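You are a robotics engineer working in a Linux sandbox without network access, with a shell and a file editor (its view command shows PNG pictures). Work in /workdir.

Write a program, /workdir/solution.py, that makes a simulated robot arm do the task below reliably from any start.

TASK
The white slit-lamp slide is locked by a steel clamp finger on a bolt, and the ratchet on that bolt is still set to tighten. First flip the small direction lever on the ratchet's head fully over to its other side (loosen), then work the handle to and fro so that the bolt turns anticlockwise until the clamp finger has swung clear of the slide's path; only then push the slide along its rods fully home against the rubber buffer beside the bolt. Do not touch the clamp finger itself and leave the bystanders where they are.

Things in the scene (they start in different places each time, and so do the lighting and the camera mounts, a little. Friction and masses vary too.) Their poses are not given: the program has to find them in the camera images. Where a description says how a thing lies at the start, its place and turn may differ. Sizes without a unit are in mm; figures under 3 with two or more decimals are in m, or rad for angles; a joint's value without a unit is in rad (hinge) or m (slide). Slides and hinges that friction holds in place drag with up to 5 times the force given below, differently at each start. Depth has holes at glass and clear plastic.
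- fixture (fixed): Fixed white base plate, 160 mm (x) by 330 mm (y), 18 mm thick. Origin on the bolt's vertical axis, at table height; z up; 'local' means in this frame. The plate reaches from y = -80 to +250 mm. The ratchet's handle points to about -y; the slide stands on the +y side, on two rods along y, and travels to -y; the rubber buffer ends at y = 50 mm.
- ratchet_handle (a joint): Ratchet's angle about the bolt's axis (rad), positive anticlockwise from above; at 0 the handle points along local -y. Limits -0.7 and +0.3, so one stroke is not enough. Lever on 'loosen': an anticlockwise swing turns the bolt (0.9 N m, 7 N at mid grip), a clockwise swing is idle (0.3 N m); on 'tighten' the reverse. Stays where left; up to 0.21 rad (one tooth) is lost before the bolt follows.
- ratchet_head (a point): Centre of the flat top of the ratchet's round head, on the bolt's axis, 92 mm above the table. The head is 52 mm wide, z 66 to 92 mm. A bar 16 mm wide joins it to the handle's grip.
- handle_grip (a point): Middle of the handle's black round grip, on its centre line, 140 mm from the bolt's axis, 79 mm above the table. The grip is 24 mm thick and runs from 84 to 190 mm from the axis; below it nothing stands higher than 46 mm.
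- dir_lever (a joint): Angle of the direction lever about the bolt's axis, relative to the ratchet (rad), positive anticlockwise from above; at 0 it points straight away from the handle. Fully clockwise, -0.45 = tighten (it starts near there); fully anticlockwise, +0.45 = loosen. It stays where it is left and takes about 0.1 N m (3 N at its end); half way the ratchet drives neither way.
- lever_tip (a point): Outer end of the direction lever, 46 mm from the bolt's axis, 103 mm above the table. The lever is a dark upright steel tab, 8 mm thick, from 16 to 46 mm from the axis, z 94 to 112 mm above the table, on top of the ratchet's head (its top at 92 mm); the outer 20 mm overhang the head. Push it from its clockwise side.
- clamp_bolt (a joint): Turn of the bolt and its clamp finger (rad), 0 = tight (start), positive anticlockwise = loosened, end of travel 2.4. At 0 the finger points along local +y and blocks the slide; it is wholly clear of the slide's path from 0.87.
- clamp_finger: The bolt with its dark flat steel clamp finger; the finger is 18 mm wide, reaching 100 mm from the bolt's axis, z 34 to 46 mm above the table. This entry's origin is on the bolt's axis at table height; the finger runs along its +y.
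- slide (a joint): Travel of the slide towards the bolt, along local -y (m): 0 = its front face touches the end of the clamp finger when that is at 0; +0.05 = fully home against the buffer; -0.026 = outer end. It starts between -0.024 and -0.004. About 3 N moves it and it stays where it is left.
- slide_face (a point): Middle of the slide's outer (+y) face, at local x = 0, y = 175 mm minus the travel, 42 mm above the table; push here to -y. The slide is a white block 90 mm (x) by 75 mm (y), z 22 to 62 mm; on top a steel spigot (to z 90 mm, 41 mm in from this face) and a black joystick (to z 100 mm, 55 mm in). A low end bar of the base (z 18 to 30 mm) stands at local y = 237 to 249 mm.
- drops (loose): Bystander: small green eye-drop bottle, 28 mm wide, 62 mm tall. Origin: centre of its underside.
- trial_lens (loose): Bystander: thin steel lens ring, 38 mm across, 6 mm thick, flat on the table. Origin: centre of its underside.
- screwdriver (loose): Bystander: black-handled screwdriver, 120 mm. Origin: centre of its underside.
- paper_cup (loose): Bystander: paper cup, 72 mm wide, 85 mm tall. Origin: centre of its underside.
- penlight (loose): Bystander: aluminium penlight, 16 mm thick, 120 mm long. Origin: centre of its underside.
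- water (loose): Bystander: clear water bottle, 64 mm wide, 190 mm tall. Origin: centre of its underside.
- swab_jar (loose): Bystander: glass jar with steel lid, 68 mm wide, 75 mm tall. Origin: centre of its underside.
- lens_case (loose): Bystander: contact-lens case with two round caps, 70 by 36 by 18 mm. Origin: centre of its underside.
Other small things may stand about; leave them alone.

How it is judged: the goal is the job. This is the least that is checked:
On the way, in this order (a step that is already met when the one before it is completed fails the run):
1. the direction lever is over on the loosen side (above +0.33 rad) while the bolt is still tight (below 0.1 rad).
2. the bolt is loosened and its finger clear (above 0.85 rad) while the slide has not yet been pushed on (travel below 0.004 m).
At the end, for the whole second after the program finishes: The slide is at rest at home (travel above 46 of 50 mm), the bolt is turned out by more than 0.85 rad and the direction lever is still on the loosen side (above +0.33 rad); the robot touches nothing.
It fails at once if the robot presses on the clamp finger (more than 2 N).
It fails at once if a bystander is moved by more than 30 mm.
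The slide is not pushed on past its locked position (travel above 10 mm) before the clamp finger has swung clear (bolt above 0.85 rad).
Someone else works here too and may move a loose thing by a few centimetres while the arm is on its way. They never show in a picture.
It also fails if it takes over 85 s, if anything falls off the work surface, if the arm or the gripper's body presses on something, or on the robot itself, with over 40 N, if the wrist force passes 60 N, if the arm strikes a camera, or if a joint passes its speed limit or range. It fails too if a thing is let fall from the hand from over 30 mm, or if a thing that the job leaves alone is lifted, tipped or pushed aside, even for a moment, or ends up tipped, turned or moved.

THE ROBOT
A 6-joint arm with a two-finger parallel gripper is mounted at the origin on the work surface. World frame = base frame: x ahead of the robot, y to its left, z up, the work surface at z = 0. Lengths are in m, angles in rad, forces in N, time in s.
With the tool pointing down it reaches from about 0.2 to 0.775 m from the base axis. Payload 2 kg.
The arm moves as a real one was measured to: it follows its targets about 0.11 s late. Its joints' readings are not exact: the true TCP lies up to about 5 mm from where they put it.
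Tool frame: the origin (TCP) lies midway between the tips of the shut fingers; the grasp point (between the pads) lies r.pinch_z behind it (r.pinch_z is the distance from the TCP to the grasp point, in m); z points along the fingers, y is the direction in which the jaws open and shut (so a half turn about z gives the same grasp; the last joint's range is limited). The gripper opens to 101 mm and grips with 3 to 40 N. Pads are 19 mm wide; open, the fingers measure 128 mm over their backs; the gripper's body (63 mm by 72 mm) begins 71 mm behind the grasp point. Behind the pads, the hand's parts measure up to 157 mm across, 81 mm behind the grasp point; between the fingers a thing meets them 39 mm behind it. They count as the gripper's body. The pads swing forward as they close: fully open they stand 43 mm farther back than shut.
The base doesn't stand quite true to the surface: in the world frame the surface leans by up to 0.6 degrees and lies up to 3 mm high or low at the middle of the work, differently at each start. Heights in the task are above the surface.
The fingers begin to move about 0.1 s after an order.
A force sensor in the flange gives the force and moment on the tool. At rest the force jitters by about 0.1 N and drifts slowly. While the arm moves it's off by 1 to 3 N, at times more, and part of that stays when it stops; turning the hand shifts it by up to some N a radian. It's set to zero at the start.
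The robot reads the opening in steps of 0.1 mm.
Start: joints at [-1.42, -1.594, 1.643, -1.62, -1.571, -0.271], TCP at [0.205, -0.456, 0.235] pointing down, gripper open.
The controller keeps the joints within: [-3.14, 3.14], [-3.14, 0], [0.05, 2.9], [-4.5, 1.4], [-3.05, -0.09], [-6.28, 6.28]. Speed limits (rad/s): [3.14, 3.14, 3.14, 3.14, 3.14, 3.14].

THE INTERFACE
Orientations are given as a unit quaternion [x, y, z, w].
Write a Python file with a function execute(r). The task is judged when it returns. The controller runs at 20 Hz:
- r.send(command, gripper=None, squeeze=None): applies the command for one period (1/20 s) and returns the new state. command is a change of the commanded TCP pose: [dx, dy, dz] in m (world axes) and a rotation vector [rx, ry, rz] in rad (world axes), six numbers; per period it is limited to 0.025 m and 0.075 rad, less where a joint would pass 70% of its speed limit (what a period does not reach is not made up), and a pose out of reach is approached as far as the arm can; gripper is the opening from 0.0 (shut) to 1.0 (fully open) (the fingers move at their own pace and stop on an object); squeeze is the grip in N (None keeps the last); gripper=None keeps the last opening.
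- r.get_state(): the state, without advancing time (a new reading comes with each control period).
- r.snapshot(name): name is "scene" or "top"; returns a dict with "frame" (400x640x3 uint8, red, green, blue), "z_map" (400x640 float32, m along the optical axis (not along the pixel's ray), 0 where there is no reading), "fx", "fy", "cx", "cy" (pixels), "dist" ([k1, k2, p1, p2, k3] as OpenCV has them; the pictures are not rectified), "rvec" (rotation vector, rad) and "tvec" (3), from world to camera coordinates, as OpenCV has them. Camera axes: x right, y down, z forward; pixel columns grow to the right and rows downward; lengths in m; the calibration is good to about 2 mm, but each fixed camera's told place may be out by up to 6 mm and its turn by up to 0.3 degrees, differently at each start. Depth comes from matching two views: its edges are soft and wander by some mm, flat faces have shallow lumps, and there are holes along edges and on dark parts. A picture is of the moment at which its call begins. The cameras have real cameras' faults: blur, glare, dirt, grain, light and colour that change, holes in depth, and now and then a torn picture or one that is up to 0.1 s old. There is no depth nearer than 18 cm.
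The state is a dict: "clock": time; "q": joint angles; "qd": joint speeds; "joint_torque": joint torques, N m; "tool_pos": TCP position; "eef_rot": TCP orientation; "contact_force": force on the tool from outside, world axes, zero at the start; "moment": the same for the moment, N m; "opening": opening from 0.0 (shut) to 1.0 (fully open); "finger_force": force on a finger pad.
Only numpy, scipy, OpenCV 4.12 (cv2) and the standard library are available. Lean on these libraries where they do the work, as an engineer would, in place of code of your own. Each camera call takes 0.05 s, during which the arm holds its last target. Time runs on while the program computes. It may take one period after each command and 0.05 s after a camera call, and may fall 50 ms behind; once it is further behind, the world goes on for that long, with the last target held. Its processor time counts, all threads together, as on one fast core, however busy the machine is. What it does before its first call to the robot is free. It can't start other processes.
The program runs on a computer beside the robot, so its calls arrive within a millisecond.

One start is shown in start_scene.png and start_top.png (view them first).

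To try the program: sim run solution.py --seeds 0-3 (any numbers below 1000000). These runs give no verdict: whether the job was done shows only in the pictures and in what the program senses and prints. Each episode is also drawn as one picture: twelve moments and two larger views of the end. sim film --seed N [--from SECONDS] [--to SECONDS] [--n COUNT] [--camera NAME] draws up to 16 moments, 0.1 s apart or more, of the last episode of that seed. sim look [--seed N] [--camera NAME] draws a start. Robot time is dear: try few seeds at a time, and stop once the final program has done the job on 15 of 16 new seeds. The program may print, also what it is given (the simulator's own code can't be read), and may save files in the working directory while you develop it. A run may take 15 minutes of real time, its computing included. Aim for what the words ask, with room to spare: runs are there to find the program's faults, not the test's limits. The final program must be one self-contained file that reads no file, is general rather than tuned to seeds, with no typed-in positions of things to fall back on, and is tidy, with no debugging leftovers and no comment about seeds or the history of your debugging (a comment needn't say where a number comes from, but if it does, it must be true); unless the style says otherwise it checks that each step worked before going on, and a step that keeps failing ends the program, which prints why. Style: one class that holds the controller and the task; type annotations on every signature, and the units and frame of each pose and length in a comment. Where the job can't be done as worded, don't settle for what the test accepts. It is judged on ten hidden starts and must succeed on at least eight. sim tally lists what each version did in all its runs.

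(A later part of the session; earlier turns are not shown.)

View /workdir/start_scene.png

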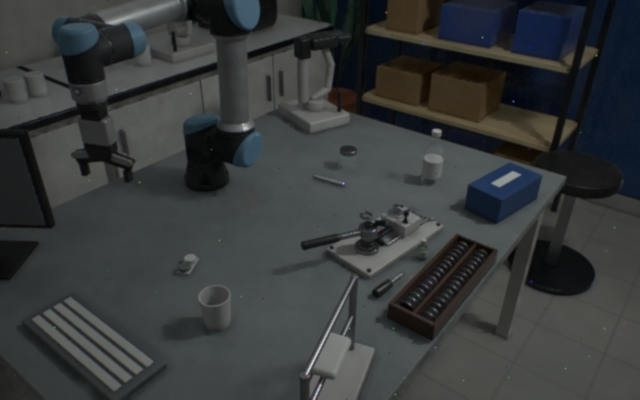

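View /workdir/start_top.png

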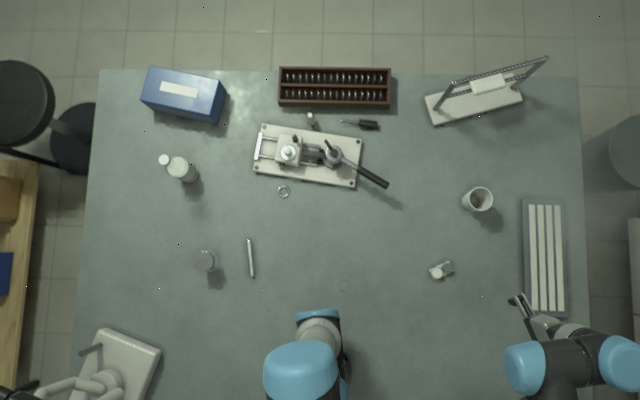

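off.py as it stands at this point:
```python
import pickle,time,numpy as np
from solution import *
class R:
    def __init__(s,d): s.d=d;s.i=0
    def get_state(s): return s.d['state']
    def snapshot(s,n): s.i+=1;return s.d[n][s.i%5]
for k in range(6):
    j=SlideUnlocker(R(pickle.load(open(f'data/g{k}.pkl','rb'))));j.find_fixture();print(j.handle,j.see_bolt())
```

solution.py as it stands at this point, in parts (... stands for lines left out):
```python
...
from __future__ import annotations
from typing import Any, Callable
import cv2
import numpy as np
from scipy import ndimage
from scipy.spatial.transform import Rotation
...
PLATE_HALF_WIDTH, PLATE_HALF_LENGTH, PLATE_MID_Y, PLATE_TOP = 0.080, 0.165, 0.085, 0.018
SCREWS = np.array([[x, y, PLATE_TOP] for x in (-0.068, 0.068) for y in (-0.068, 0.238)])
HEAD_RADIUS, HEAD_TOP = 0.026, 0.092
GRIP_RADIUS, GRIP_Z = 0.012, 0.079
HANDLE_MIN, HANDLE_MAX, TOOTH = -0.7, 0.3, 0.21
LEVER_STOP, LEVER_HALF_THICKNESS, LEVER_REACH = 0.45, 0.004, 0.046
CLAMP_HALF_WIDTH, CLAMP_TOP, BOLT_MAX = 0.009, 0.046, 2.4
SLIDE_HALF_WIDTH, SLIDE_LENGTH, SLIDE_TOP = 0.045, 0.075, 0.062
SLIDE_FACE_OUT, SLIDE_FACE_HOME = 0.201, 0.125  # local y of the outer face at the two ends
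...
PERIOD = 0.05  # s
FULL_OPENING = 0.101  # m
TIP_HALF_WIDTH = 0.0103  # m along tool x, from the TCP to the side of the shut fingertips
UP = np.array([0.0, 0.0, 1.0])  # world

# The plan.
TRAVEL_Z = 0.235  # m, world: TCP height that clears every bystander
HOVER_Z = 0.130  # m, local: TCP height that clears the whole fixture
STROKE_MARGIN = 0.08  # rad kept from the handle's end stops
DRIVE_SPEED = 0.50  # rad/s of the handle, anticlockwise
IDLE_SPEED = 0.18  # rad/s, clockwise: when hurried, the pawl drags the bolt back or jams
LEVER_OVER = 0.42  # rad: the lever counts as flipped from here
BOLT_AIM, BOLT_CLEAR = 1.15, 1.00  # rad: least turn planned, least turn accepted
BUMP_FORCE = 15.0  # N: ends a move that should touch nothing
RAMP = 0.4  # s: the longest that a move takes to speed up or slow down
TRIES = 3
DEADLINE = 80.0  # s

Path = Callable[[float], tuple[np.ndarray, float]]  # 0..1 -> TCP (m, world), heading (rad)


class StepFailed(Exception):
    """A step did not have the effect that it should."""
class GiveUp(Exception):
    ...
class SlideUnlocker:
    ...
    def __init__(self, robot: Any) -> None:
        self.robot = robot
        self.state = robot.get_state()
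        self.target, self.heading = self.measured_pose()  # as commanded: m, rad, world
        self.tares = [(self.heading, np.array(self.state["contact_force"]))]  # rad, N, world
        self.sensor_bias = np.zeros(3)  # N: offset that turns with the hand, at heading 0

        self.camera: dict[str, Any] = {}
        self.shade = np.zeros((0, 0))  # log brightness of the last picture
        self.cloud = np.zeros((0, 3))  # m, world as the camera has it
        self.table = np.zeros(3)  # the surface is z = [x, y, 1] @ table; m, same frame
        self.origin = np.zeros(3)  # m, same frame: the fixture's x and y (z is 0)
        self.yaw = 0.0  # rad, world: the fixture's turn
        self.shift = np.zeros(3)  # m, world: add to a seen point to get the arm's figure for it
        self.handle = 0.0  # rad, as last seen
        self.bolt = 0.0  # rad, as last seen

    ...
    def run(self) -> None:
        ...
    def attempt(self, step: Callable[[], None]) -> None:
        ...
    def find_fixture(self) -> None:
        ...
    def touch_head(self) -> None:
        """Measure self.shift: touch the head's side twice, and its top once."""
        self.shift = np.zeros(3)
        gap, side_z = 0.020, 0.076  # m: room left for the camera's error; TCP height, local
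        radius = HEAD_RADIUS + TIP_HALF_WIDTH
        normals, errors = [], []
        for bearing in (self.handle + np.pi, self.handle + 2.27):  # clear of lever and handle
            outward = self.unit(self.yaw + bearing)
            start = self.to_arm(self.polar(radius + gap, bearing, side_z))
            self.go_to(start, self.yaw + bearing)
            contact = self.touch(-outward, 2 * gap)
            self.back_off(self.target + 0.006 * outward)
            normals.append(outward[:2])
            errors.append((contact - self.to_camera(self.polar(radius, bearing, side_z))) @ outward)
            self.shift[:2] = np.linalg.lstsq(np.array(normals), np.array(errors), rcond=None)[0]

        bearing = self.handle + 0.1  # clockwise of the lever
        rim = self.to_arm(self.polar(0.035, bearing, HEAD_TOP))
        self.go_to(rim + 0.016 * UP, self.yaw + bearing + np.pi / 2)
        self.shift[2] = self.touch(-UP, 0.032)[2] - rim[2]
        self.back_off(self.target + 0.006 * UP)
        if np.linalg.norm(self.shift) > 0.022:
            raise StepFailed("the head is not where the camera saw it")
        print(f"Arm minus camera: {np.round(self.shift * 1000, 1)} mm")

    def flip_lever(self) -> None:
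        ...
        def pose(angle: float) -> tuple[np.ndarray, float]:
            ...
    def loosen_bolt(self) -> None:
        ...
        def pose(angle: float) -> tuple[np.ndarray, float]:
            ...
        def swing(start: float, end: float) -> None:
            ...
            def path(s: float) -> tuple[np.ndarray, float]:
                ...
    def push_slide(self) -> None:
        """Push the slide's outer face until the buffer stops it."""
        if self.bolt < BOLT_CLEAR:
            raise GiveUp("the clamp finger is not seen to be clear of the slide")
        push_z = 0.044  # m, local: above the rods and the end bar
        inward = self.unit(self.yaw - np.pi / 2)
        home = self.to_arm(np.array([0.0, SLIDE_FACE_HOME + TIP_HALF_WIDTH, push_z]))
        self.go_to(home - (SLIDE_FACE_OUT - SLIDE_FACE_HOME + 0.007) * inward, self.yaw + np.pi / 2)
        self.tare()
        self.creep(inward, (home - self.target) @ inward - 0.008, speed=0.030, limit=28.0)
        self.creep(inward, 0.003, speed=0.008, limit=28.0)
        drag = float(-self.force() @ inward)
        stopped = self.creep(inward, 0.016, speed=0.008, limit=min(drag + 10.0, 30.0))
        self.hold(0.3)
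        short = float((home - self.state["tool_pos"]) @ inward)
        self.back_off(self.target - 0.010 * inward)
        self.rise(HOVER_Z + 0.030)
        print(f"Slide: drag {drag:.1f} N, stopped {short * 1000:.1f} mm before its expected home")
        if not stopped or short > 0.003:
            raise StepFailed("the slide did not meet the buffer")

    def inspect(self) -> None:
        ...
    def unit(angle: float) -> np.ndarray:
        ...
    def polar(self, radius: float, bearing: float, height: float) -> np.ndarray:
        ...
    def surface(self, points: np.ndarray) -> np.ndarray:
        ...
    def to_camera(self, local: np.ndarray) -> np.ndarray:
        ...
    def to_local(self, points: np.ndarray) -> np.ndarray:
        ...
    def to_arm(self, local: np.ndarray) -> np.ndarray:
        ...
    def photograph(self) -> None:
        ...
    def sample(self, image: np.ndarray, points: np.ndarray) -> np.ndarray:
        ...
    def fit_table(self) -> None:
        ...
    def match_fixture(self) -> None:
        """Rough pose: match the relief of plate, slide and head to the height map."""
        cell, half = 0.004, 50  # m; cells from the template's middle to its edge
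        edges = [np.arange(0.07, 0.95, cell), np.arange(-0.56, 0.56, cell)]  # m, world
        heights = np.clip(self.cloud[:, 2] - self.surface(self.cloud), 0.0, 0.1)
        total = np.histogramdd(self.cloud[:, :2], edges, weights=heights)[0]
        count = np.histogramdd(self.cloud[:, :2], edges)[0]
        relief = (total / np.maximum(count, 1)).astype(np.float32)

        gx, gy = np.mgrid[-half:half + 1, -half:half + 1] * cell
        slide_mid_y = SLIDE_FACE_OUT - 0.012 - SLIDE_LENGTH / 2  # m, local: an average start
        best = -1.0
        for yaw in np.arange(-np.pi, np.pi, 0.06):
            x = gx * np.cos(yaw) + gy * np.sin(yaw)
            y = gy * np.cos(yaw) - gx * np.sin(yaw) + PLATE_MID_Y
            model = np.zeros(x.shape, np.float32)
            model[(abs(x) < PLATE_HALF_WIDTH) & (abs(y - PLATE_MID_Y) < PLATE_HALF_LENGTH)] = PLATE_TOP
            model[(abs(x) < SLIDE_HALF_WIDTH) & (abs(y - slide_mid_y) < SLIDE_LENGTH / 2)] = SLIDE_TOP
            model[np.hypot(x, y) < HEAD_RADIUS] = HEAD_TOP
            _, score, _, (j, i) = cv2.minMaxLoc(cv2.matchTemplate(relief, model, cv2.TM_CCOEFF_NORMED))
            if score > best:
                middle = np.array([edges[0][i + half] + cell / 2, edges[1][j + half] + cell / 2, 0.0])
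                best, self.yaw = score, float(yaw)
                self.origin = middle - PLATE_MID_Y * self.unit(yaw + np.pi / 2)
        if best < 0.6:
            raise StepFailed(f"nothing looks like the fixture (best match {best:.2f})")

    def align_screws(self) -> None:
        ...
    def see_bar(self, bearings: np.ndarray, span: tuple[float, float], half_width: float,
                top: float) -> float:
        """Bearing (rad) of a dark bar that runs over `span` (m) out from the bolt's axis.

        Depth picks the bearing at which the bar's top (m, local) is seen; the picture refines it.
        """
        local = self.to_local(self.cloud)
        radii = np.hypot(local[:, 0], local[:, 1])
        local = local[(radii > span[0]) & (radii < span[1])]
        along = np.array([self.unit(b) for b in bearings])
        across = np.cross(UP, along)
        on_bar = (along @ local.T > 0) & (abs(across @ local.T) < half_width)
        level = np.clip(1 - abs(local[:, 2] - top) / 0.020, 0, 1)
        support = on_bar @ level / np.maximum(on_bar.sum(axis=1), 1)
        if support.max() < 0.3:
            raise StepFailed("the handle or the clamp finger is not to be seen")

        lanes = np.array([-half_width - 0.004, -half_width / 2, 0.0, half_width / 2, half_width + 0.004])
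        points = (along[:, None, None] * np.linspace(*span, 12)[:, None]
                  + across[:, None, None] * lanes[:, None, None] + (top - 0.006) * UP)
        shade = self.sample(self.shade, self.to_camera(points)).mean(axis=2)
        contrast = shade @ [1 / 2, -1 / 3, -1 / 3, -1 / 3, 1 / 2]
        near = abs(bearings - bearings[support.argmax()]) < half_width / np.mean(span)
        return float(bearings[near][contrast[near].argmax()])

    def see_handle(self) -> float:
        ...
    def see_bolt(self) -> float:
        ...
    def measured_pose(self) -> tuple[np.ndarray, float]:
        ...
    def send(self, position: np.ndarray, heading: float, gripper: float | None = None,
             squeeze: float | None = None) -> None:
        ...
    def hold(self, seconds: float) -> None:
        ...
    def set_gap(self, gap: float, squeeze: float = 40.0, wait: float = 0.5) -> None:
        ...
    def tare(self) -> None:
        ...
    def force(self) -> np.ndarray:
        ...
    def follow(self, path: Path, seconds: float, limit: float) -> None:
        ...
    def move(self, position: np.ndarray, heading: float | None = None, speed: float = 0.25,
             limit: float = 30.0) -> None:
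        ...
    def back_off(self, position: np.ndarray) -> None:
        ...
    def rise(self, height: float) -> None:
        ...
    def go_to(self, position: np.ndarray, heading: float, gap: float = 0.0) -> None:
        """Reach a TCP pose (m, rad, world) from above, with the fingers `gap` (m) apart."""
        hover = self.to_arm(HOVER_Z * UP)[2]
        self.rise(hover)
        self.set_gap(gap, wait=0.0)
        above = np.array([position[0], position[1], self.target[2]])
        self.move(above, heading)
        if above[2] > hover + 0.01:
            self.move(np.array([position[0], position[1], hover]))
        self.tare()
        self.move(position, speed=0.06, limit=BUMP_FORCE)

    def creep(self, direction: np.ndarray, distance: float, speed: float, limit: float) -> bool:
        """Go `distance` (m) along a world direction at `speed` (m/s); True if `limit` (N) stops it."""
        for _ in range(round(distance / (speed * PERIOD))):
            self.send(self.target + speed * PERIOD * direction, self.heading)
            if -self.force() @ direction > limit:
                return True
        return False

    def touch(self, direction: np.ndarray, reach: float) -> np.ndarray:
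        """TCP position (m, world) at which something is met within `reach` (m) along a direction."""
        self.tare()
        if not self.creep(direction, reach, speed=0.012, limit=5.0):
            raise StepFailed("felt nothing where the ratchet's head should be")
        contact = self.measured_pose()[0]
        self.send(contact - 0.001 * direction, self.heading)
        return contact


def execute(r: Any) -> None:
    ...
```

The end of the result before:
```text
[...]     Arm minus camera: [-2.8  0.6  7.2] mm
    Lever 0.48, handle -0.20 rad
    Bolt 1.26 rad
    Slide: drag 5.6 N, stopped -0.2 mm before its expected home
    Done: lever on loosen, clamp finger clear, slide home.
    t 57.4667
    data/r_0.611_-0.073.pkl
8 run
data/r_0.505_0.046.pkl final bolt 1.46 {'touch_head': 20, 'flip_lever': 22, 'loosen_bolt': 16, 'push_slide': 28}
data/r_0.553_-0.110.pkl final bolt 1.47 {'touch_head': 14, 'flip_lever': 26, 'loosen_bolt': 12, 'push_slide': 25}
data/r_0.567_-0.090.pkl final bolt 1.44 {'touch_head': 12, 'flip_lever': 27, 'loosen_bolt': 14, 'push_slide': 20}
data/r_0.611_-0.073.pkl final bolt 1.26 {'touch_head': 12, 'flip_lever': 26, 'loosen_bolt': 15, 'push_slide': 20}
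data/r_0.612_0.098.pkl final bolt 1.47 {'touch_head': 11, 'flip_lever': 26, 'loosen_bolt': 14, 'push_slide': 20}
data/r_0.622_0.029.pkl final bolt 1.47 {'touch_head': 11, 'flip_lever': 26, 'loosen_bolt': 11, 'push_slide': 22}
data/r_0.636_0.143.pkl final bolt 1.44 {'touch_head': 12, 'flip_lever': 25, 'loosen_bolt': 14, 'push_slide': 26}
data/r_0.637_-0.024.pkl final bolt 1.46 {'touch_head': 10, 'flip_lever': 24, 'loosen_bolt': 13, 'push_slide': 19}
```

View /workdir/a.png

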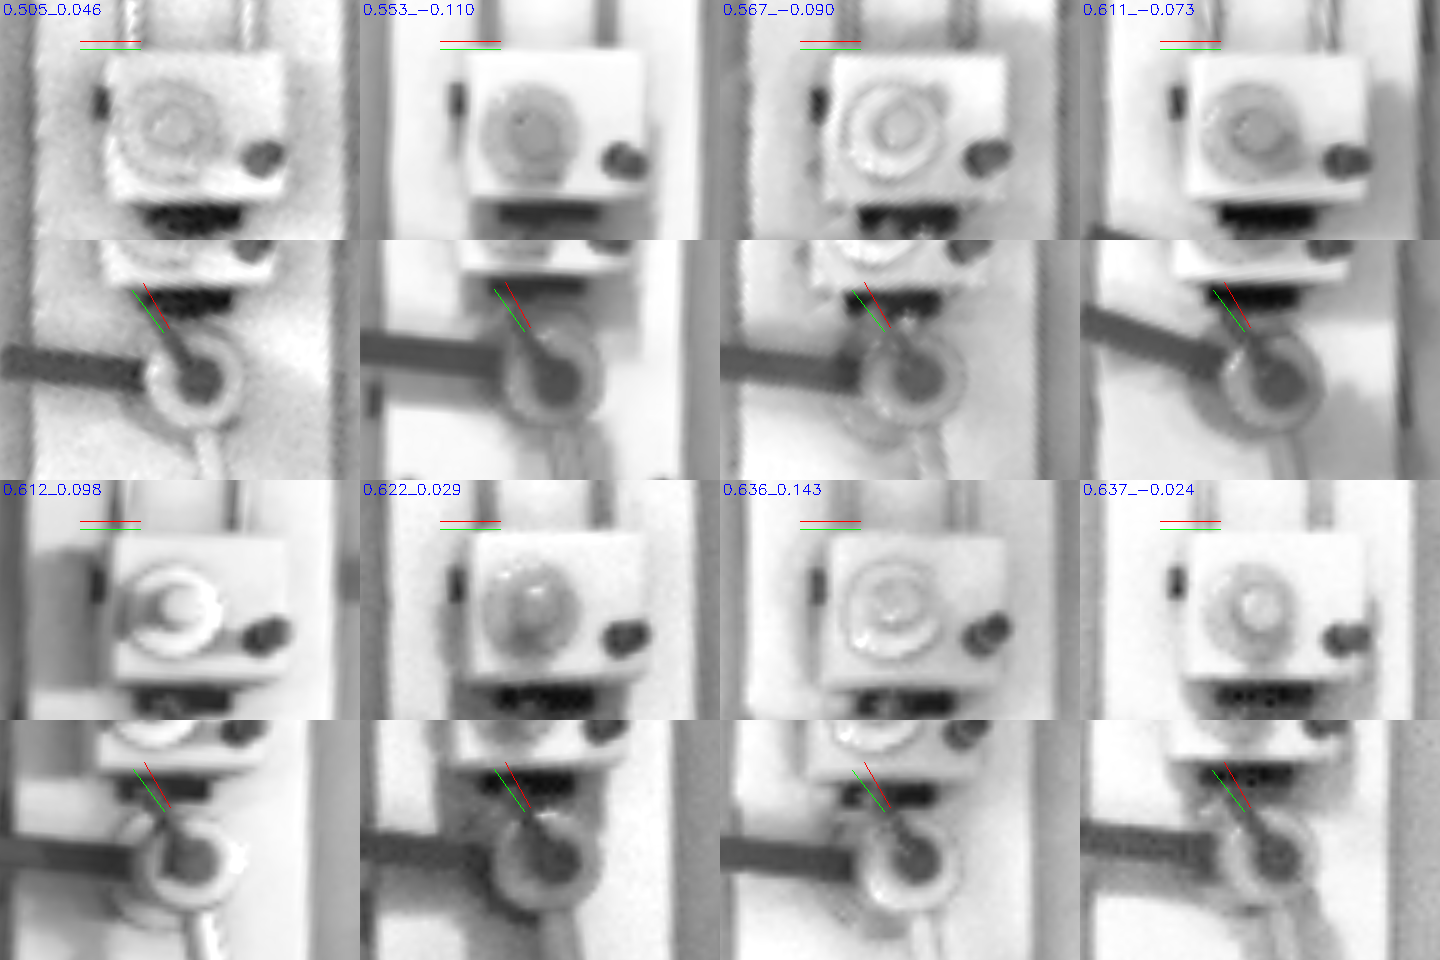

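```bash
cd /workdir; ls -t pics | head -9; sim film --seed 8 --from 50 --to 60 --n 6 --camera top; awk 'length>100{print FILENAME": "FNR": "length}' solution.py
```

```text
film_23_10.png
film_23_9.png
film_23_8.png
film_23_7.png
film_23_6.png
film_23_5.png
film_23_4.png
film_23_2.png
film_15_2.png
picture: /workdir/pics/part_0_8.png
solution.py: 341: 103
solution.py: 342: 102
solution.py: 344: 103
solution.py: 346: 102
solution.py: 385: 105
solution.py: 495: 103
solution.py: 503: 101
```

View /workdir/pics/film_23_8.png

View /workdir/pics/part_0_8.png

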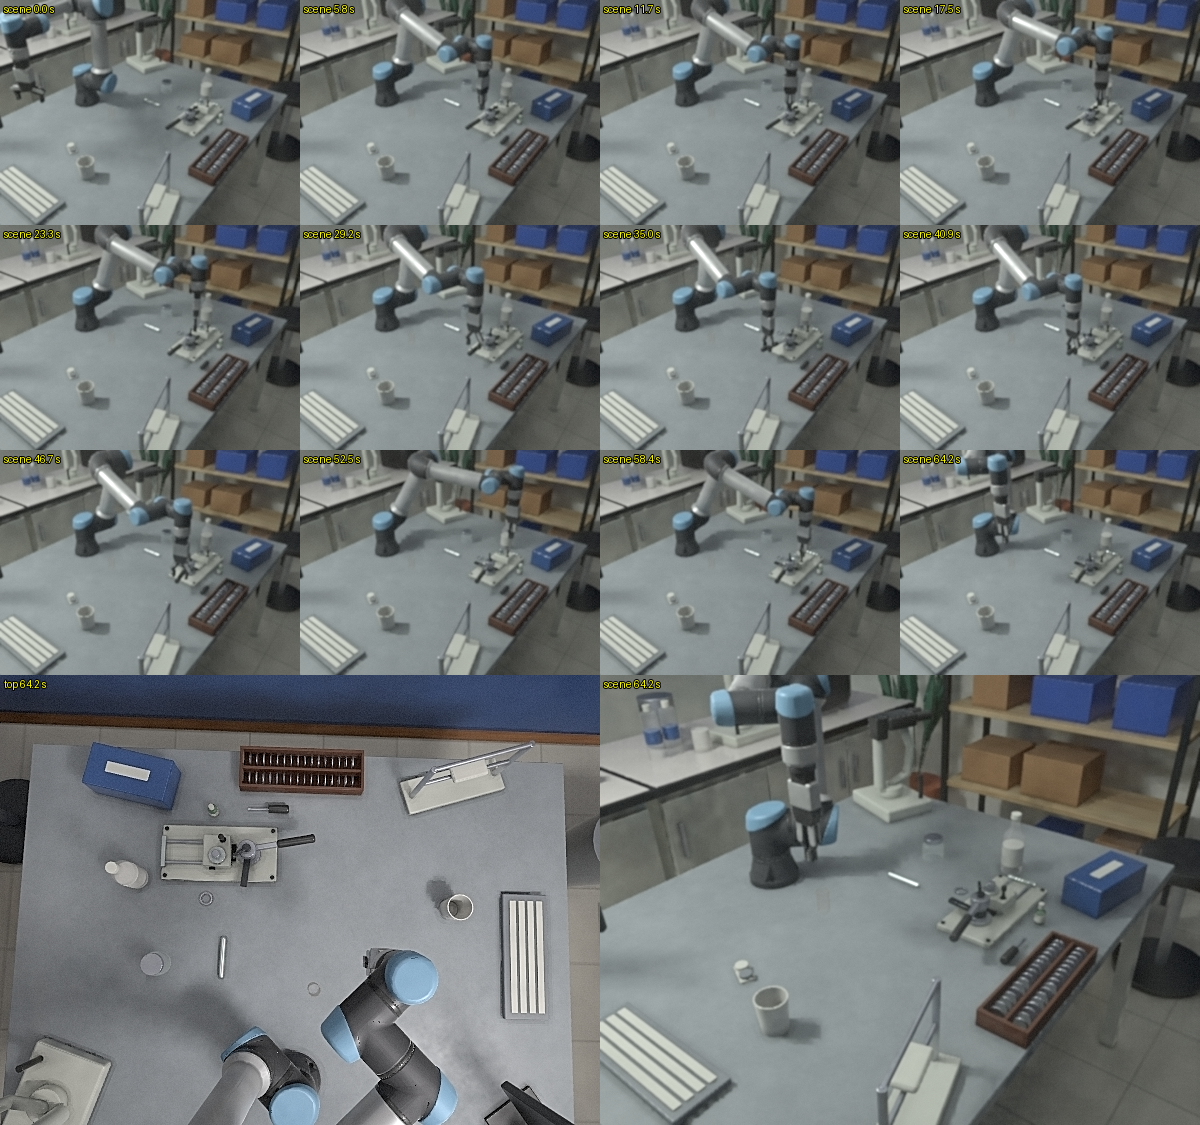

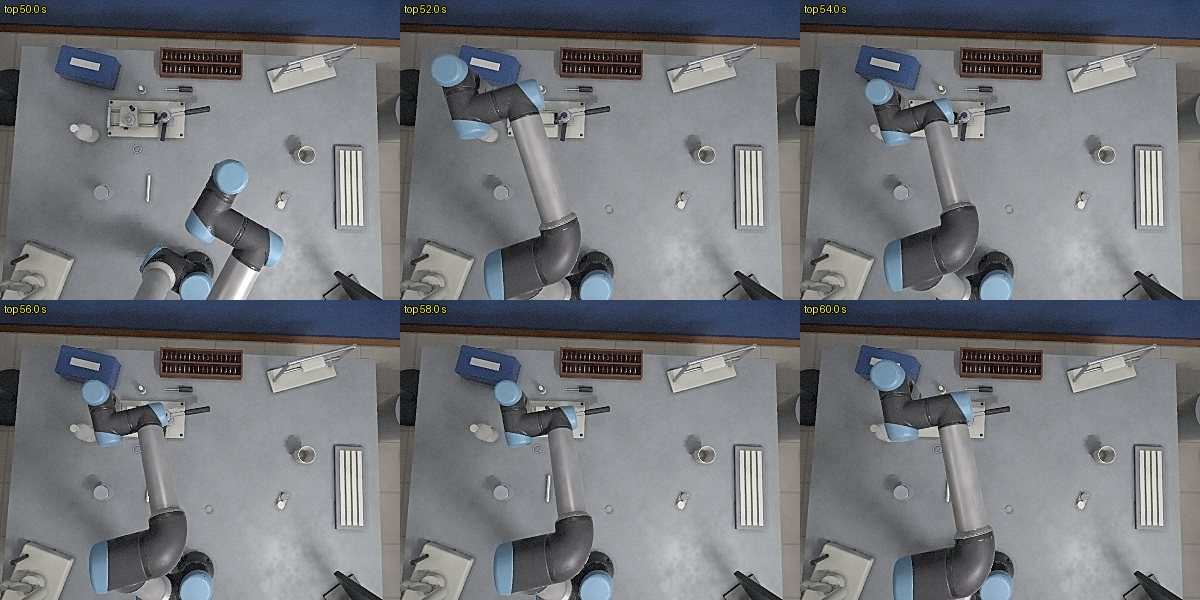

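```bash
cd /workdir; python3 - <<'E'
s=open('solution.py').read()
def rep(a,b):
    global s
    assert s.count(a)==1,a
    s=s.replace(a,b)
rep('''        hover = self.to_arm(HOVER_Z * UP)[2]
        self.rise(hover)
        self.set_gap(gap, wait=0.0)
        above = np.array([position[0], position[1], self.target[2]])
        self.move(above, heading)
        if above[2] > hover + 0.01:
            self.move(np.array([position[0], position[1], hover]))
        self.tare()
''','''        hover = self.to_arm(HOVER_Z * UP)
        self.rise(hover[2])
        self.set_gap(gap, wait=0.0)
        if self.target[2] > hover[2] + 0.01:  # come down over the head: low, the arm reaches farther
            self.move(np.array([*hover[:2], self.target[2]]), heading)
            self.move(hover)
        self.move(np.array([*position[:2], hover[2]]), heading)
        self.tare()
''')
rep("HOVER_Z = 0.130","HOVER_Z = 0.135")
rep("DEADLINE = 80.0","DEADLINE = 83.0")
rep("self.rise(HOVER_Z + 0.030)","self.rise(self.to_arm(HOVER_Z * UP)[2])")
rep('''            model = np.zeros(x.shape, np.float32)
            model[(abs(x) < PLATE_HALF_WIDTH) & (abs(y - PLATE_MID_Y) < PLATE_HALF_LENGTH)] = PLATE_TOP
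            model[(abs(x) < SLIDE_HALF_WIDTH) & (abs(y - slide_mid_y) < SLIDE_LENGTH / 2)] = SLIDE_TOP
            model[np.hypot(x, y) < HEAD_RADIUS] = HEAD_TOP
            _, score, _, (j, i) = cv2.minMaxLoc(cv2.matchTemplate(relief, model, cv2.TM_CCOEFF_NORMED))
            if score > best:
                middle = np.array([edges[0][i + half] + cell / 2, edges[1][j + half] + cell / 2, 0.0])
''','''            plate = (abs(x) < PLATE_HALF_WIDTH) & (abs(y - PLATE_MID_Y) < PLATE_HALF_LENGTH)
            slide = (abs(x) < SLIDE_HALF_WIDTH) & (abs(y - slide_mid_y) < SLIDE_LENGTH / 2)
            head = np.hypot(x, y) < HEAD_RADIUS
            model = np.select([head, slide, plate], [HEAD_TOP, SLIDE_TOP, PLATE_TOP])
            scores = cv2.matchTemplate(relief, model.astype(np.float32), cv2.TM_CCOEFF_NORMED)
            _, score, _, (j, i) = cv2.minMaxLoc(scores)
            if score > best:
                middle = np.array([edges[0][i + half], edges[1][j + half], 0.0])
                middle[:2] += cell / 2
''')
rep('''        lanes = np.array([-half_width - 0.004, -half_width / 2, 0.0, half_width / 2, half_width + 0.004])
''','''        beside = half_width + 0.004
        lanes = np.array([-beside, -half_width / 2, 0.0, half_width / 2, beside])  # m across it
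''')
rep('"""Go `distance` (m) along a world direction at `speed` (m/s); True if `limit` (N) stops it."""','"""Go `distance` (m) in a world direction at `speed` (m/s); True if `limit` (N) ends it."""')
rep('"""TCP position (m, world) at which something is met within `reach` (m) along a direction."""','"""TCP position (m, world) at which something is met, within `reach` (m) of here."""')
open('solution.py','w').write(s)
E
python3 off.py | grep Fix; sim run solution.py --seeds 100-107 | grep -v drawn
```

```text
Fixture at (0.572, 0.006) m, yaw 0.45, handle -0.37 rad
Fixture at (0.623, 0.029) m, yaw -0.08, handle -0.20 rad
Fixture at (0.602, 0.040) m, yaw 0.43, handle -0.29 rad
Fixture at (0.560, -0.023) m, yaw -0.34, handle -0.11 rad
Fixture at (0.567, -0.090) m, yaw -0.57, handle -0.18 rad
Fixture at (0.553, -0.110) m, yaw 0.04, handle -0.38 rad
seed 100: ran (62.58 s, 0.53 s of it while the program computed)
  peaks (forces smoothed over 0.04 s; joint_speed as a share of its limit): {'wrist_N': 21.7, 'joint_speed': 0.43}
  printed:
    Fixture at (0.622, 0.059) m, yaw 0.04, handle -0.07 rad
    Arm minus camera: [ 0.2  8.9 -4.1] mm
    Lever 0.48, handle -0.04 rad
    Bolt 1.46 rad
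    Slide: drag 5.1 N, stopped -0.6 mm before its expected home
    Done: lever on loosen, clamp finger clear, slide home.
seed 101: ran (60.55 s, 1.0 s of it while the program computed)
  peaks (forces smoothed over 0.04 s; joint_speed as a share of its limit): {'wrist_N': 23.53, 'joint_speed': 0.44}
  printed:
    Fixture at (0.512, -0.040) m, yaw -0.18, handle -0.31 rad
    Arm minus camera: [ -2.   -0.2 -12.8] mm
    Lever 0.52, handle -0.30 rad
    Bolt 1.45 rad
    Slide: drag 4.7 N, stopped 0.2 mm before its expected home
    Done: lever on loosen, clamp finger clear, slide home.
seed 102: ran (60.81 s, 0.96 s of it while the program computed)
  peaks (forces smoothed over 0.04 s; joint_speed as a share of its limit): {'wrist_N': 29.86, 'joint_speed': 0.44}
  printed:
    Fixture at (0.491, -0.107) m, yaw -0.57, handle -0.16 rad
    Arm minus camera: [-6.8 -4.2 -9.6] mm
    Lever 0.50, handle -0.16 rad
    Bolt 1.25 rad
    Slide: drag 12.7 N, stopped -0.4 mm before its expected home
    Done: lever on loosen, clamp finger clear, slide home.
seed 103: ran (61.59 s, 0.89 s of it while the program computed)
  peaks (forces smoothed over 0.04 s; joint_speed as a share of its limit): {'wrist_N': 27.19, 'joint_speed': 0.44}
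  printed:
    Fixture at (0.495, -0.132) m, yaw -0.27, handle -0.10 rad
    Arm minus camera: [-3.  -9.5  3.4] mm
    Lever 0.50, handle -0.02 rad
    Bolt 1.47 rad
    Slide: drag 11.6 N, stopped -0.8 mm before its expected home
    Done: lever on loosen, clamp finger clear, slide home.
seed 104: ran (61.99 s, 1.19 s of it while the program computed)
  peaks (forces smoothed over 0.04 s; joint_speed as a share of its limit): {'wrist_N': 27.46, 'joint_speed': 0.43}
  printed:
    Fixture at (0.594, -0.056) m, yaw 0.05, handle -0.27 rad
    Arm minus camera: [ 3.4 -1.6  4.9] mm
    Lever 0.51, handle -0.23 rad
    Bolt 1.45 rad
    Slide: drag 11.2 N, stopped -0.4 mm before its expected home
    Done: lever on loosen, clamp finger clear, slide home.
seed 105: ran (60.1 s, 0.6 s of it while the program computed)
  peaks (forces smoothed over 0.04 s; joint_speed as a share of its limit): {'wrist_N': 27.84, 'joint_speed': 0.43}
  printed:
    Fixture at (0.556, -0.043) m, yaw -0.33, handle -0.26 rad
    Arm minus camera: [-8.7 -8.  -0.5] mm
    Lever 0.50, handle -0.23 rad
    Bolt 1.47 rad
    Slide: drag 10.8 N, stopped -0.7 mm before its expected home
    Done: lever on loosen, clamp finger clear, slide home.
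seed 106: ran (61.88 s, 0.78 s of it while the program computed)
  peaks (forces smoothed over 0.04 s; joint_speed as a share of its limit): {'wrist_N': 26.51, 'joint_speed': 0.43}
  printed:
    Fixture at (0.610, -0.040) m, yaw -0.16, handle -0.07 rad
    Arm minus camera: [-3.7  4.2  4.3] mm
    Lever 0.51, handle -0.03 rad
    Bolt 1.46 rad
    Slide: drag 10.3 N, stopped -0.4 mm before its expected home
    Done: lever on loosen, clamp finger clear, slide home.
seed 107: ran (60.11 s, 0.81 s of it while the program computed)
  peaks (forces smoothed over 0.04 s; joint_speed as a share of its limit): {'wrist_N': 26.11, 'joint_speed': 0.44}
  printed:
    Fixture at (0.551, -0.042) m, yaw 0.05, handle -0.22 rad
    Arm minus camera: [-3.6  7.1  5. ] mm
    Lever 0.47, handle -0.17 rad
    Bolt 1.25 rad
    Slide: drag 12.1 N, stopped -0.9 mm before its expected home
    Done: lever on loosen, clamp finger clear, slide home.
8 run
```

```bash
cd /workdir; python3 -c "
import pickle,glob,numpy as np
for f in sorted(glob.glob('data/r_*')):
    d=pickle.load(open(f,'rb'));s=d['origin'][:2]@d['table'][:2]+d['table'][2];print('camera table %.1f  camera error %.1f  touched table %.1f'%(s*1e3,d['shift'][2]*1e3,(s+d['shift'][2])*1e3))
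"
```

```text
camera table -1.9  camera error 1.4  touched table -0.5
camera table -10.9  camera error 5.9  touched table -4.9
camera table 0.4  camera error -0.7  touched table -0.2
camera table -9.8  camera error 7.2  touched table -2.6
camera table 0.7  camera error -1.3  touched table -0.6
camera table 2.7  camera error -6.2  touched table -3.5
camera table -1.1  camera error -3.0  touched table -4.0
camera table 5.7  camera error -10.4  touched table -4.6
```

```bash
cd /workdir; python3 - <<'E'
s=open('solution.py').read()
def rep(a,b):
    global s
    assert s.count(a)==1,a
    s=s.replace(a,b)
rep('''        self.shift = np.zeros(3)
        gap, side_z = 0.020, 0.076''','''        self.shift = -self.surface(self.origin) * UP  # z = 0 is a better guess than the camera's
        gap, side_z = 0.020, 0.074''')
rep("self.shift[2] = self.touch(-UP, 0.032)[2] - rim[2]","self.shift[2] += self.touch(-UP, 0.032)[2] - rim[2]")
rep("np.linalg.norm(self.shift) > 0.022","np.linalg.norm(self.shift[:2]) > 0.022")
rep("# come down over the head: low, the arm reaches farther","# come down first: low, the arm reaches farther")
open('solution.py','w').write(s)
E
sim run solution.py --seeds 200-207 | grep -v -e drawn -e printed; sim run solution.py --seeds 208-215 | grep -v -e drawn -e printed; sim tally
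python3 - <<'E'
import cv2,glob,numpy as np
T=[]
for s in range(200,216):
    im=cv2.imread(glob.glob(f'pics/film_*_{s}.png')[0])[675:,:600][90:330,70:510];im=im.copy();cv2.putText(im,str(s),(3,15),0,.5,(0,0,255));T.append(im)
cv2.imwrite('a.png',np.vstack([np.hstack(T[i:i+4]) for i in range(0,16,4)]))
E
```

View /workdir/a.png

```text
seed 200: ran (60.37 s, 0.82 s of it while the program computed)
  peaks (forces smoothed over 0.04 s; joint_speed as a share of its limit): {'wrist_N': 23.92, 'joint_speed': 0.43}
    Fixture at (0.499, 0.107) m, yaw -0.15, handle -0.21 rad
    Arm minus camera: [ 1.7  5.2 -5.9] mm
    Lever 0.50, handle -0.19 rad
    Bolt 1.24 rad
    Slide: drag 8.5 N, stopped -0.8 mm before its expected home
    Done: lever on loosen, clamp finger clear, slide home.
seed 201: ran (62.82 s, 0.97 s of it while the program computed)
  peaks (forces smoothed over 0.04 s; joint_speed as a share of its limit): {'wrist_N': 21.74, 'joint_speed': 0.43}
    Fixture at (0.599, 0.010) m, yaw 0.32, handle -0.16 rad
    Arm minus camera: [-1.9 -2.5  0.9] mm
    Lever 0.50, handle -0.13 rad
    Bolt 1.45 rad
    Slide: drag 5.9 N, stopped -0.2 mm before its expected home
    Done: lever on loosen, clamp finger clear, slide home.
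seed 202: ran (59.48 s, 0.68 s of it while the program computed)
  peaks (forces smoothed over 0.04 s; joint_speed as a share of its limit): {'wrist_N': 25.25, 'joint_speed': 0.44}
    Fixture at (0.472, -0.129) m, yaw -0.08, handle -0.30 rad
    Arm minus camera: [-3.3  3.   4. ] mm
    Lever 0.50, handle -0.23 rad
    Bolt 1.47 rad
    Slide: drag 4.5 N, stopped -0.3 mm before its expected home
    Done: lever on loosen, clamp finger clear, slide home.
seed 203: ran (60.39 s, 0.84 s of it while the program computed)
  peaks (forces smoothed over 0.04 s; joint_speed as a share of its limit): {'wrist_N': 25.59, 'joint_speed': 0.44}
    Fixture at (0.508, 0.013) m, yaw 0.06, handle -0.30 rad
    Arm minus camera: [-0.9 -7.1 -2. ] mm
    Lever 0.49, handle -0.28 rad
    Bolt 1.43 rad
    Slide: drag 10.5 N, stopped -0.9 mm before its expected home
    Done: lever on loosen, clamp finger clear, slide home.
seed 204: ran (61.58 s, 0.98 s of it while the program computed)
  peaks (forces smoothed over 0.04 s; joint_speed as a share of its limit): {'wrist_N': 24.73, 'joint_speed': 0.42}
    Fixture at (0.579, 0.031) m, yaw -0.29, handle -0.41 rad
    Arm minus camera: [-5.9  3.5 -0.6] mm
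    Lever 0.51, handle -0.24 rad
    Bolt 1.46 rad
    Slide: drag 8.2 N, stopped -0.2 mm before its expected home
    Done: lever on loosen, clamp finger clear, slide home.
seed 205: ran (60.6 s, 0.8 s of it while the program computed)
  peaks (forces smoothed over 0.04 s; joint_speed as a share of its limit): {'wrist_N': 26.36, 'joint_speed': 0.44}
    Fixture at (0.513, 0.043) m, yaw -0.11, handle -0.27 rad
    Arm minus camera: [-2.5 -3.2 -4.8] mm
    Lever 0.51, handle -0.24 rad
    Bolt 1.45 rad
    Slide: drag 8.4 N, stopped -0.5 mm before its expected home
    Done: lever on loosen, clamp finger clear, slide home.
seed 206: ran (63.6 s, 1.0 s of it while the program computed)
  peaks (forces smoothed over 0.04 s; joint_speed as a share of its limit): {'wrist_N': 23.78, 'joint_speed': 0.43}
    Fixture at (0.627, -0.090) m, yaw 0.16, handle -0.10 rad
    Arm minus camera: [-3.1 -1.   7.5] mm
    Lever 0.52, handle -0.03 rad
    Bolt 1.47 rad
    Slide: drag 4.8 N, stopped -0.5 mm before its expected home
    Done: lever on loosen, clamp finger clear, slide home.
seed 207: ran (62.64 s, 0.89 s of it while the program computed)
  peaks (forces smoothed over 0.04 s; joint_speed as a share of its limit): {'wrist_N': 24.75, 'joint_speed': 0.44}
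    Fixture at (0.514, 0.081) m, yaw 0.12, handle -0.13 rad
    Arm minus camera: [  5.2   0.4 -14.4] mm
    Lever 0.50, handle -0.03 rad
    Bolt 1.46 rad
    Slide: drag 8.4 N, stopped -0.5 mm before its expected home
    Done: lever on loosen, clamp finger clear, slide home.
8 run
seed 208: ran (62.6 s, 1.3 s of it while the program computed)
  peaks (forces smoothed over 0.04 s; joint_speed as a share of its limit): {'wrist_N': 26.16, 'joint_speed': 0.44}
    Fixture at (0.531, 0.096) m, yaw 0.04, handle -0.08 rad
    Arm minus camera: [-0.4  1.   3.6] mm
    Lever 0.50, handle -0.02 rad
    Bolt 1.45 rad
    Slide: drag 6.4 N, stopped -0.1 mm before its expected home
    Done: lever on loosen, clamp finger clear, slide home.
seed 209: ran (59.07 s, 1.17 s of it while the program computed)
  peaks (forces smoothed over 0.04 s; joint_speed as a share of its limit): {'wrist_N': 23.84, 'joint_speed': 0.44}
    Fixture at (0.527, -0.060) m, yaw -0.17, handle -0.36 rad
    Arm minus camera: [-1.6  8.9 -2.1] mm
    Lever 0.49, handle -0.34 rad
    Bolt 1.24 rad
    Slide: drag 9.1 N, stopped -0.9 mm before its expected home
    Done: lever on loosen, clamp finger clear, slide home.
seed 210: ran (62.54 s, 0.89 s of it while the program computed)
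  peaks (forces smoothed over 0.04 s; joint_speed as a share of its limit): {'wrist_N': 27.41, 'joint_speed': 0.43}
    Fixture at (0.648, 0.060) m, yaw -0.07, handle -0.42 rad
    Arm minus camera: [-2.4 11.1 -0.3] mm
    Lever 0.52, handle -0.25 rad
    Bolt 1.45 rad
    Slide: drag 12.6 N, stopped -1.0 mm before its expected home
    Done: lever on loosen, clamp finger clear, slide home.
seed 211: ran (61.48 s, 1.32 s of it while the program computed)
  peaks (forces smoothed over 0.04 s; joint_speed as a share of its limit): {'wrist_N': 26.65, 'joint_speed': 0.43}
    Fixture at (0.556, -0.078) m, yaw -0.38, handle -0.29 rad
    Arm minus camera: [ 5.6  4.  -2.1] mm
    Lever 0.49, handle -0.23 rad
    Bolt 1.45 rad
    Slide: drag 7.9 N, stopped -0.5 mm before its expected home
    Done: lever on loosen, clamp finger clear, slide home.
seed 212: ran (60.06 s, 1.31 s of it while the program computed)
  peaks (forces smoothed over 0.04 s; joint_speed as a share of its limit): {'wrist_N': 28.01, 'joint_speed': 0.43}
    Fixture at (0.544, -0.027) m, yaw -0.20, handle -0.35 rad
    Arm minus camera: [-4.2  2.6 -0.1] mm
    Lever 0.51, handle -0.33 rad
    Bolt 1.47 rad
    Slide: drag 13.1 N, stopped -0.7 mm before its expected home
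    Done: lever on loosen, clamp finger clear, slide home.
seed 213: ran (62.03 s, 0.33 s of it while the program computed)
  peaks (forces smoothed over 0.04 s; joint_speed as a share of its limit): {'wrist_N': 26.33, 'joint_speed': 0.44}
    Fixture at (0.582, 0.073) m, yaw 0.27, handle -0.27 rad
    Arm minus camera: [ 4.1 -4.5 -3.8] mm
    Lever 0.50, handle -0.23 rad
    Bolt 1.45 rad
    Slide: drag 12.8 N, stopped -0.6 mm before its expected home
    Done: lever on loosen, clamp finger clear, slide home.
seed 214: ran (62.41 s, 0.11 s of it while the program computed)
  peaks (forces smoothed over 0.04 s; joint_speed as a share of its limit): {'wrist_N': 26.85, 'joint_speed': 0.44}
    Fixture at (0.545, -0.060) m, yaw 0.18, handle -0.24 rad
    Arm minus camera: [ 2.1  2.1 -3.9] mm
    Lever 0.52, handle -0.02 rad
    Bolt 1.45 rad
    Slide: drag 10.4 N, stopped -0.4 mm before its expected home
    Done: lever on loosen, clamp finger clear, slide home.
seed 215: ran (62.26 s, 0.81 s of it while the program computed)
  peaks (forces smoothed over 0.04 s; joint_speed as a share of its limit): {'wrist_N': 27.29, 'joint_speed': 0.43}
    Fixture at (0.614, -0.029) m, yaw 0.03, handle -0.23 rad
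    Arm minus camera: [ 0.7 -0.2 -6.8] mm
    Lever 0.50, handle -0.20 rad
    Bolt 1.26 rad
    Slide: drag 11.6 N, stopped -0.7 mm before its expected home
    Done: lever on loosen, clamp finger clear, slide home.
8 run
version 1, grab.py: 6 runs, on seeds 0-5; peak wrist force 0 N, highest fall 0 mm, largest shift of a thing to be left alone 0 mm
version 2, exp1.py: 2 runs, on seeds 0-1; peak wrist force 17 N, highest fall 0 mm, largest shift of a thing to be left alone 0 mm
version 3, dev.py: 14 runs, on seeds 0-10; peak wrist force 57 N, highest fall 0 mm, largest shift of a thing to be left alone 0 mm
version 4, exp2.py: 1 runs, on seeds 2; peak wrist force 24 N, highest fall 0 mm, largest shift of a thing to be left alone 0 mm
version 5, solution.py: 8 runs, on seeds 100-107; peak wrist force 30 N, highest fall 0 mm, largest shift of a thing to be left alone 0 mm
version 6, solution.py as it stands: 16 runs, on seeds 200-215; peak wrist force 28 N, highest fall 0 mm, largest shift of a thing to be left alone 0 mm
```

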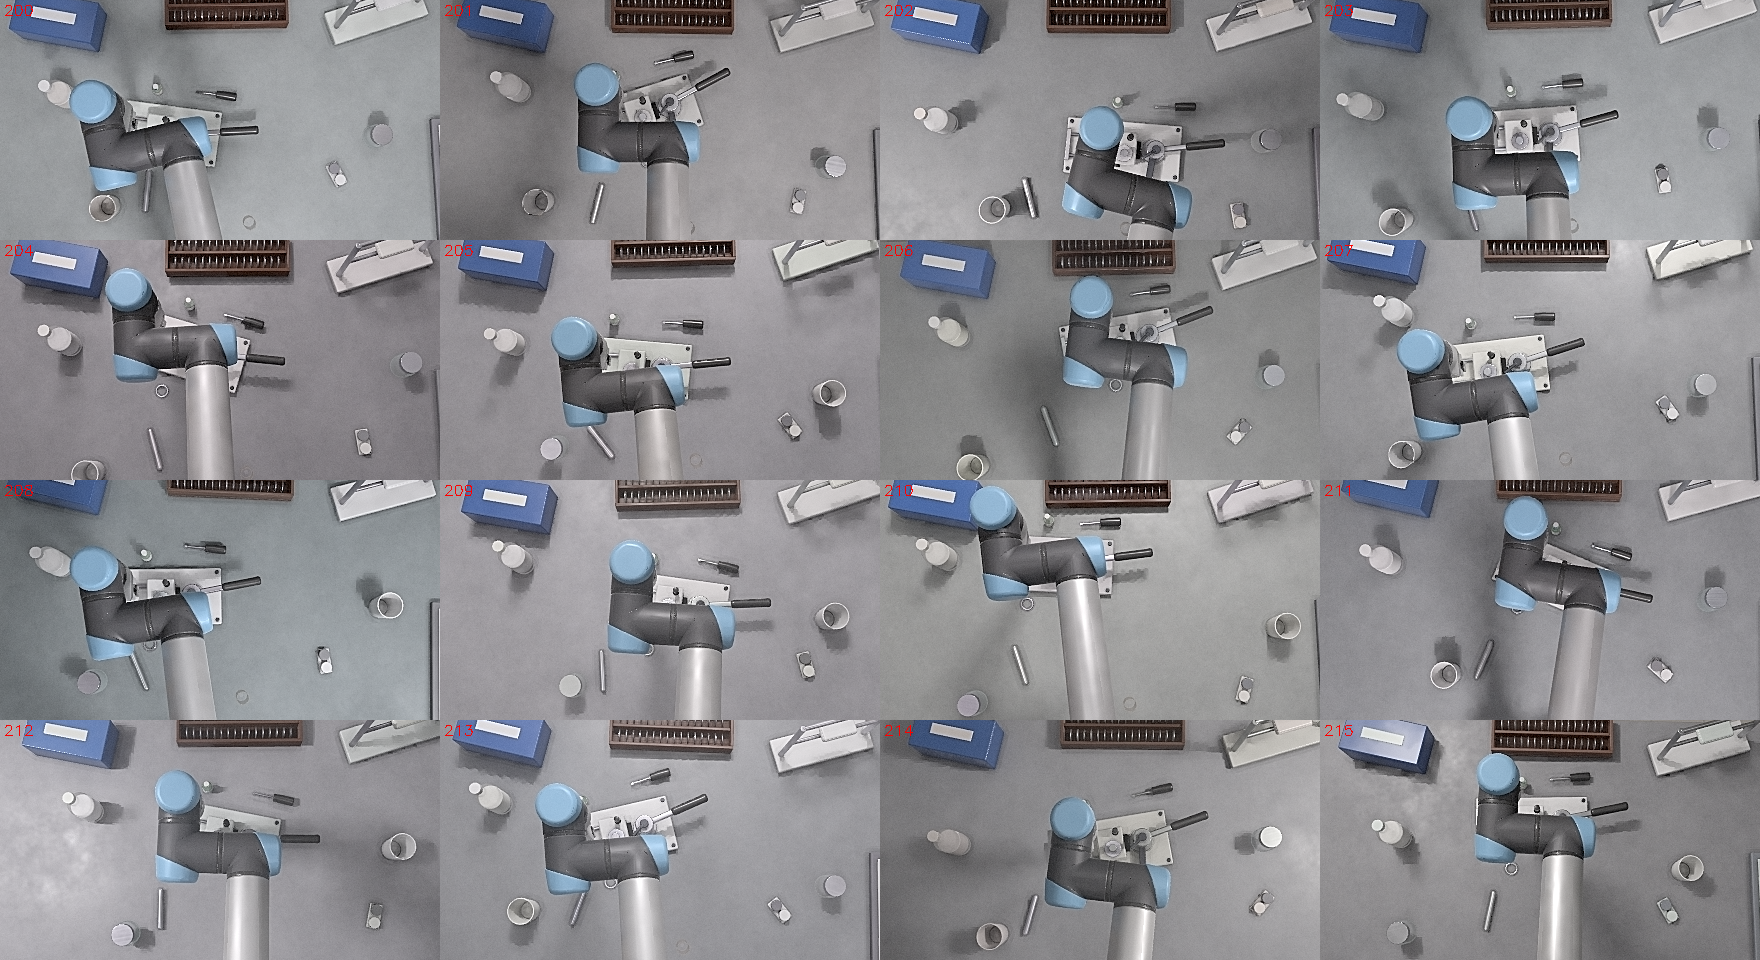

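```bash
cd /workdir; python3 - <<'E'
import cv2,glob,numpy as np
T=[]
for s in range(200,216):
    im=cv2.imread(glob.glob(f'pics/film_*_{s}.png')[0])[675:,600:][140:310,250:480];im=cv2.resize(im,None,fx=2,fy=2,interpolation=cv2.INTER_CUBIC);cv2.putText(im,str(s),(3,15),0,.5,(0,0,255));T.append(im)
cv2.imwrite('a.png',np.vstack([np.hstack(T[i:i+4]) for i in range(0,16,4)]))
E
grep -nE "seed|open\(|pickle|^class |^import|^from" solution.py; wc -l solution.py
```

View /workdir/a.png

```text
13:from __future__ import annotations
15:from typing import Any, Callable
17:import cv2
18:import numpy as np
19:from scipy import ndimage
20:from scipy.spatial.transform import Rotation
55:class StepFailed(Exception):
59:class GiveUp(Exception):
63:class SlideUnlocker:
517 solution.py
```

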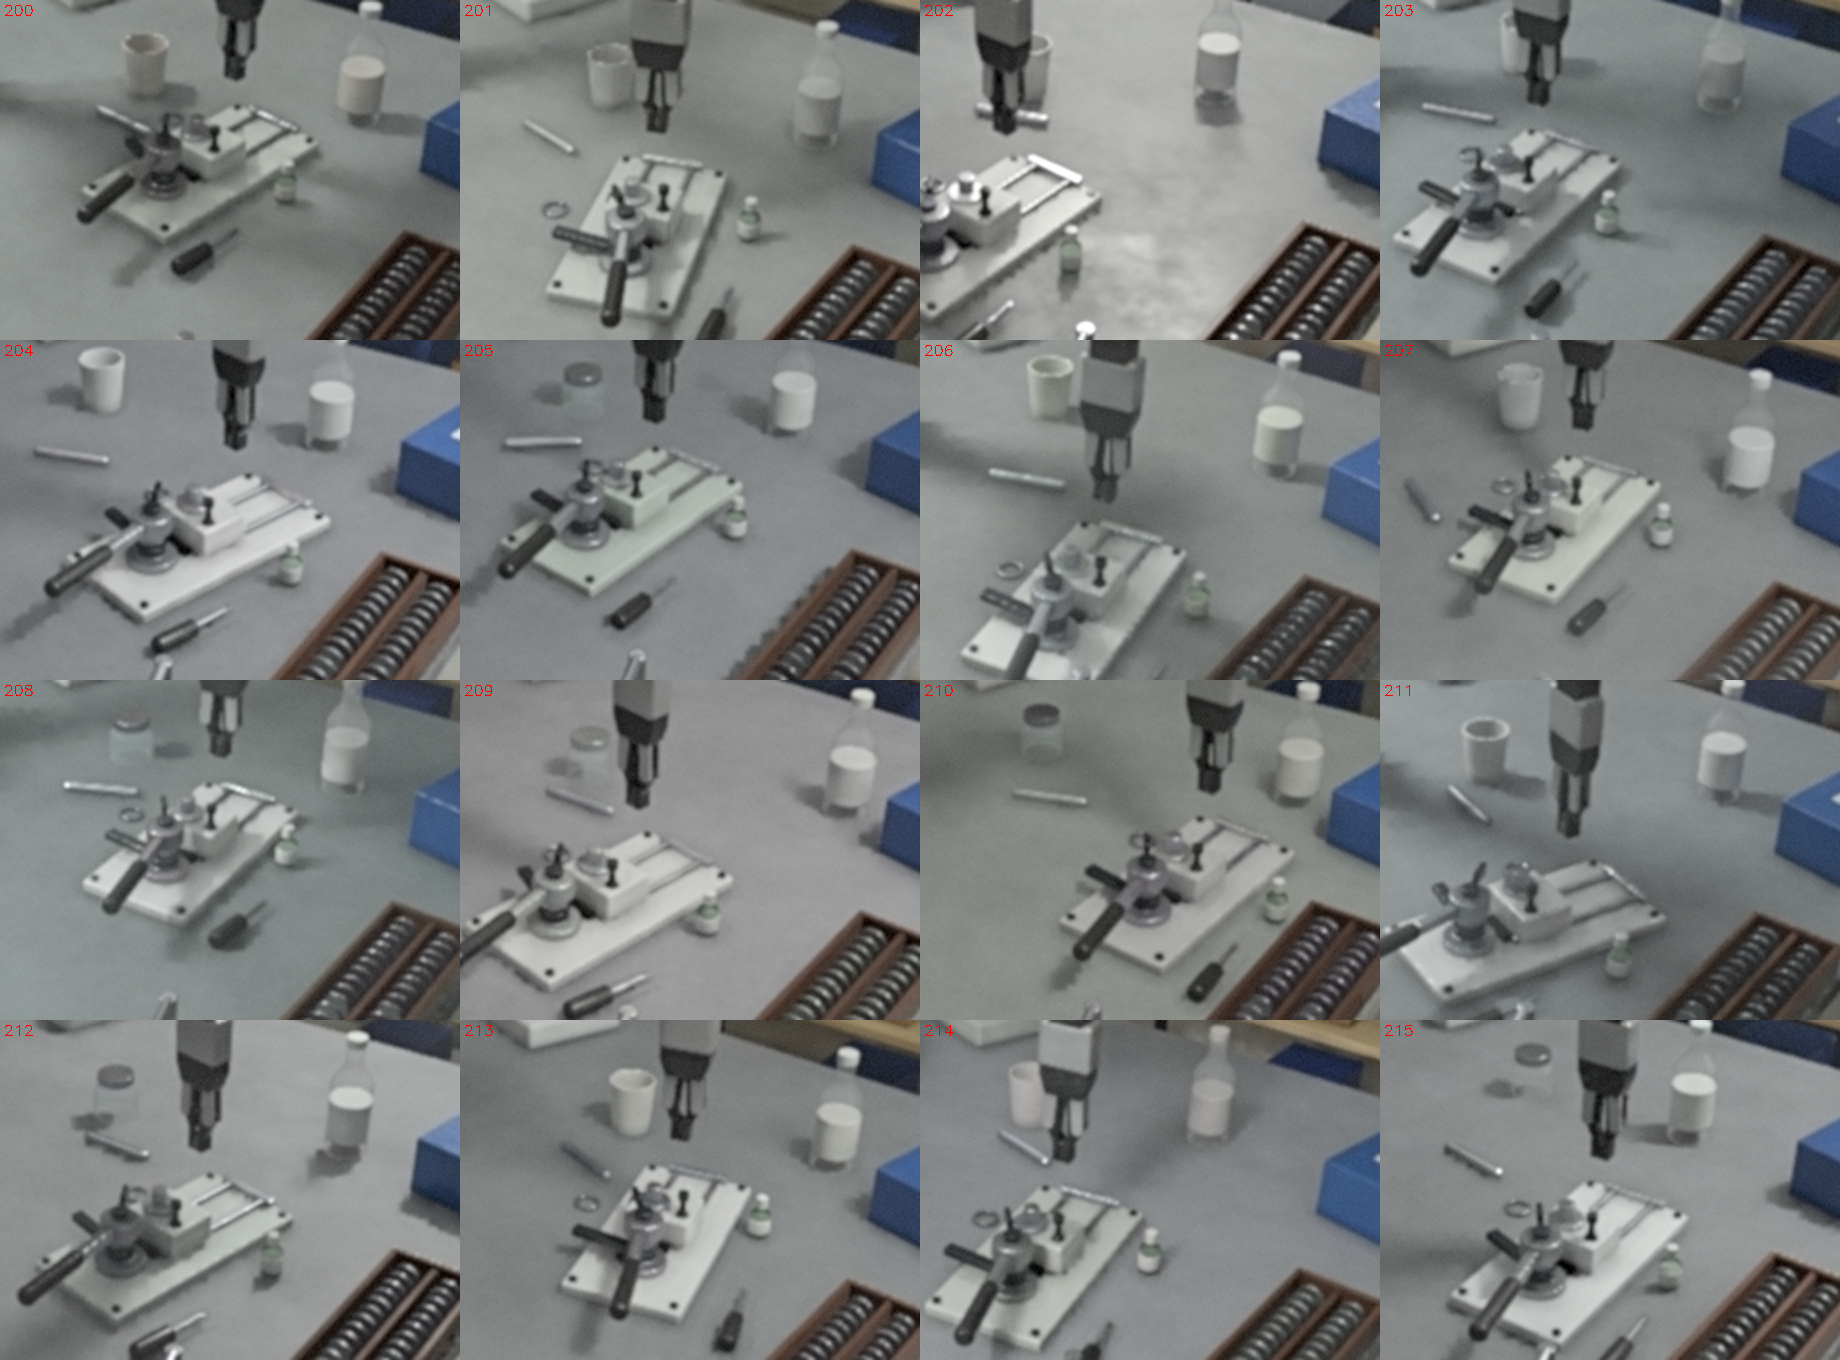

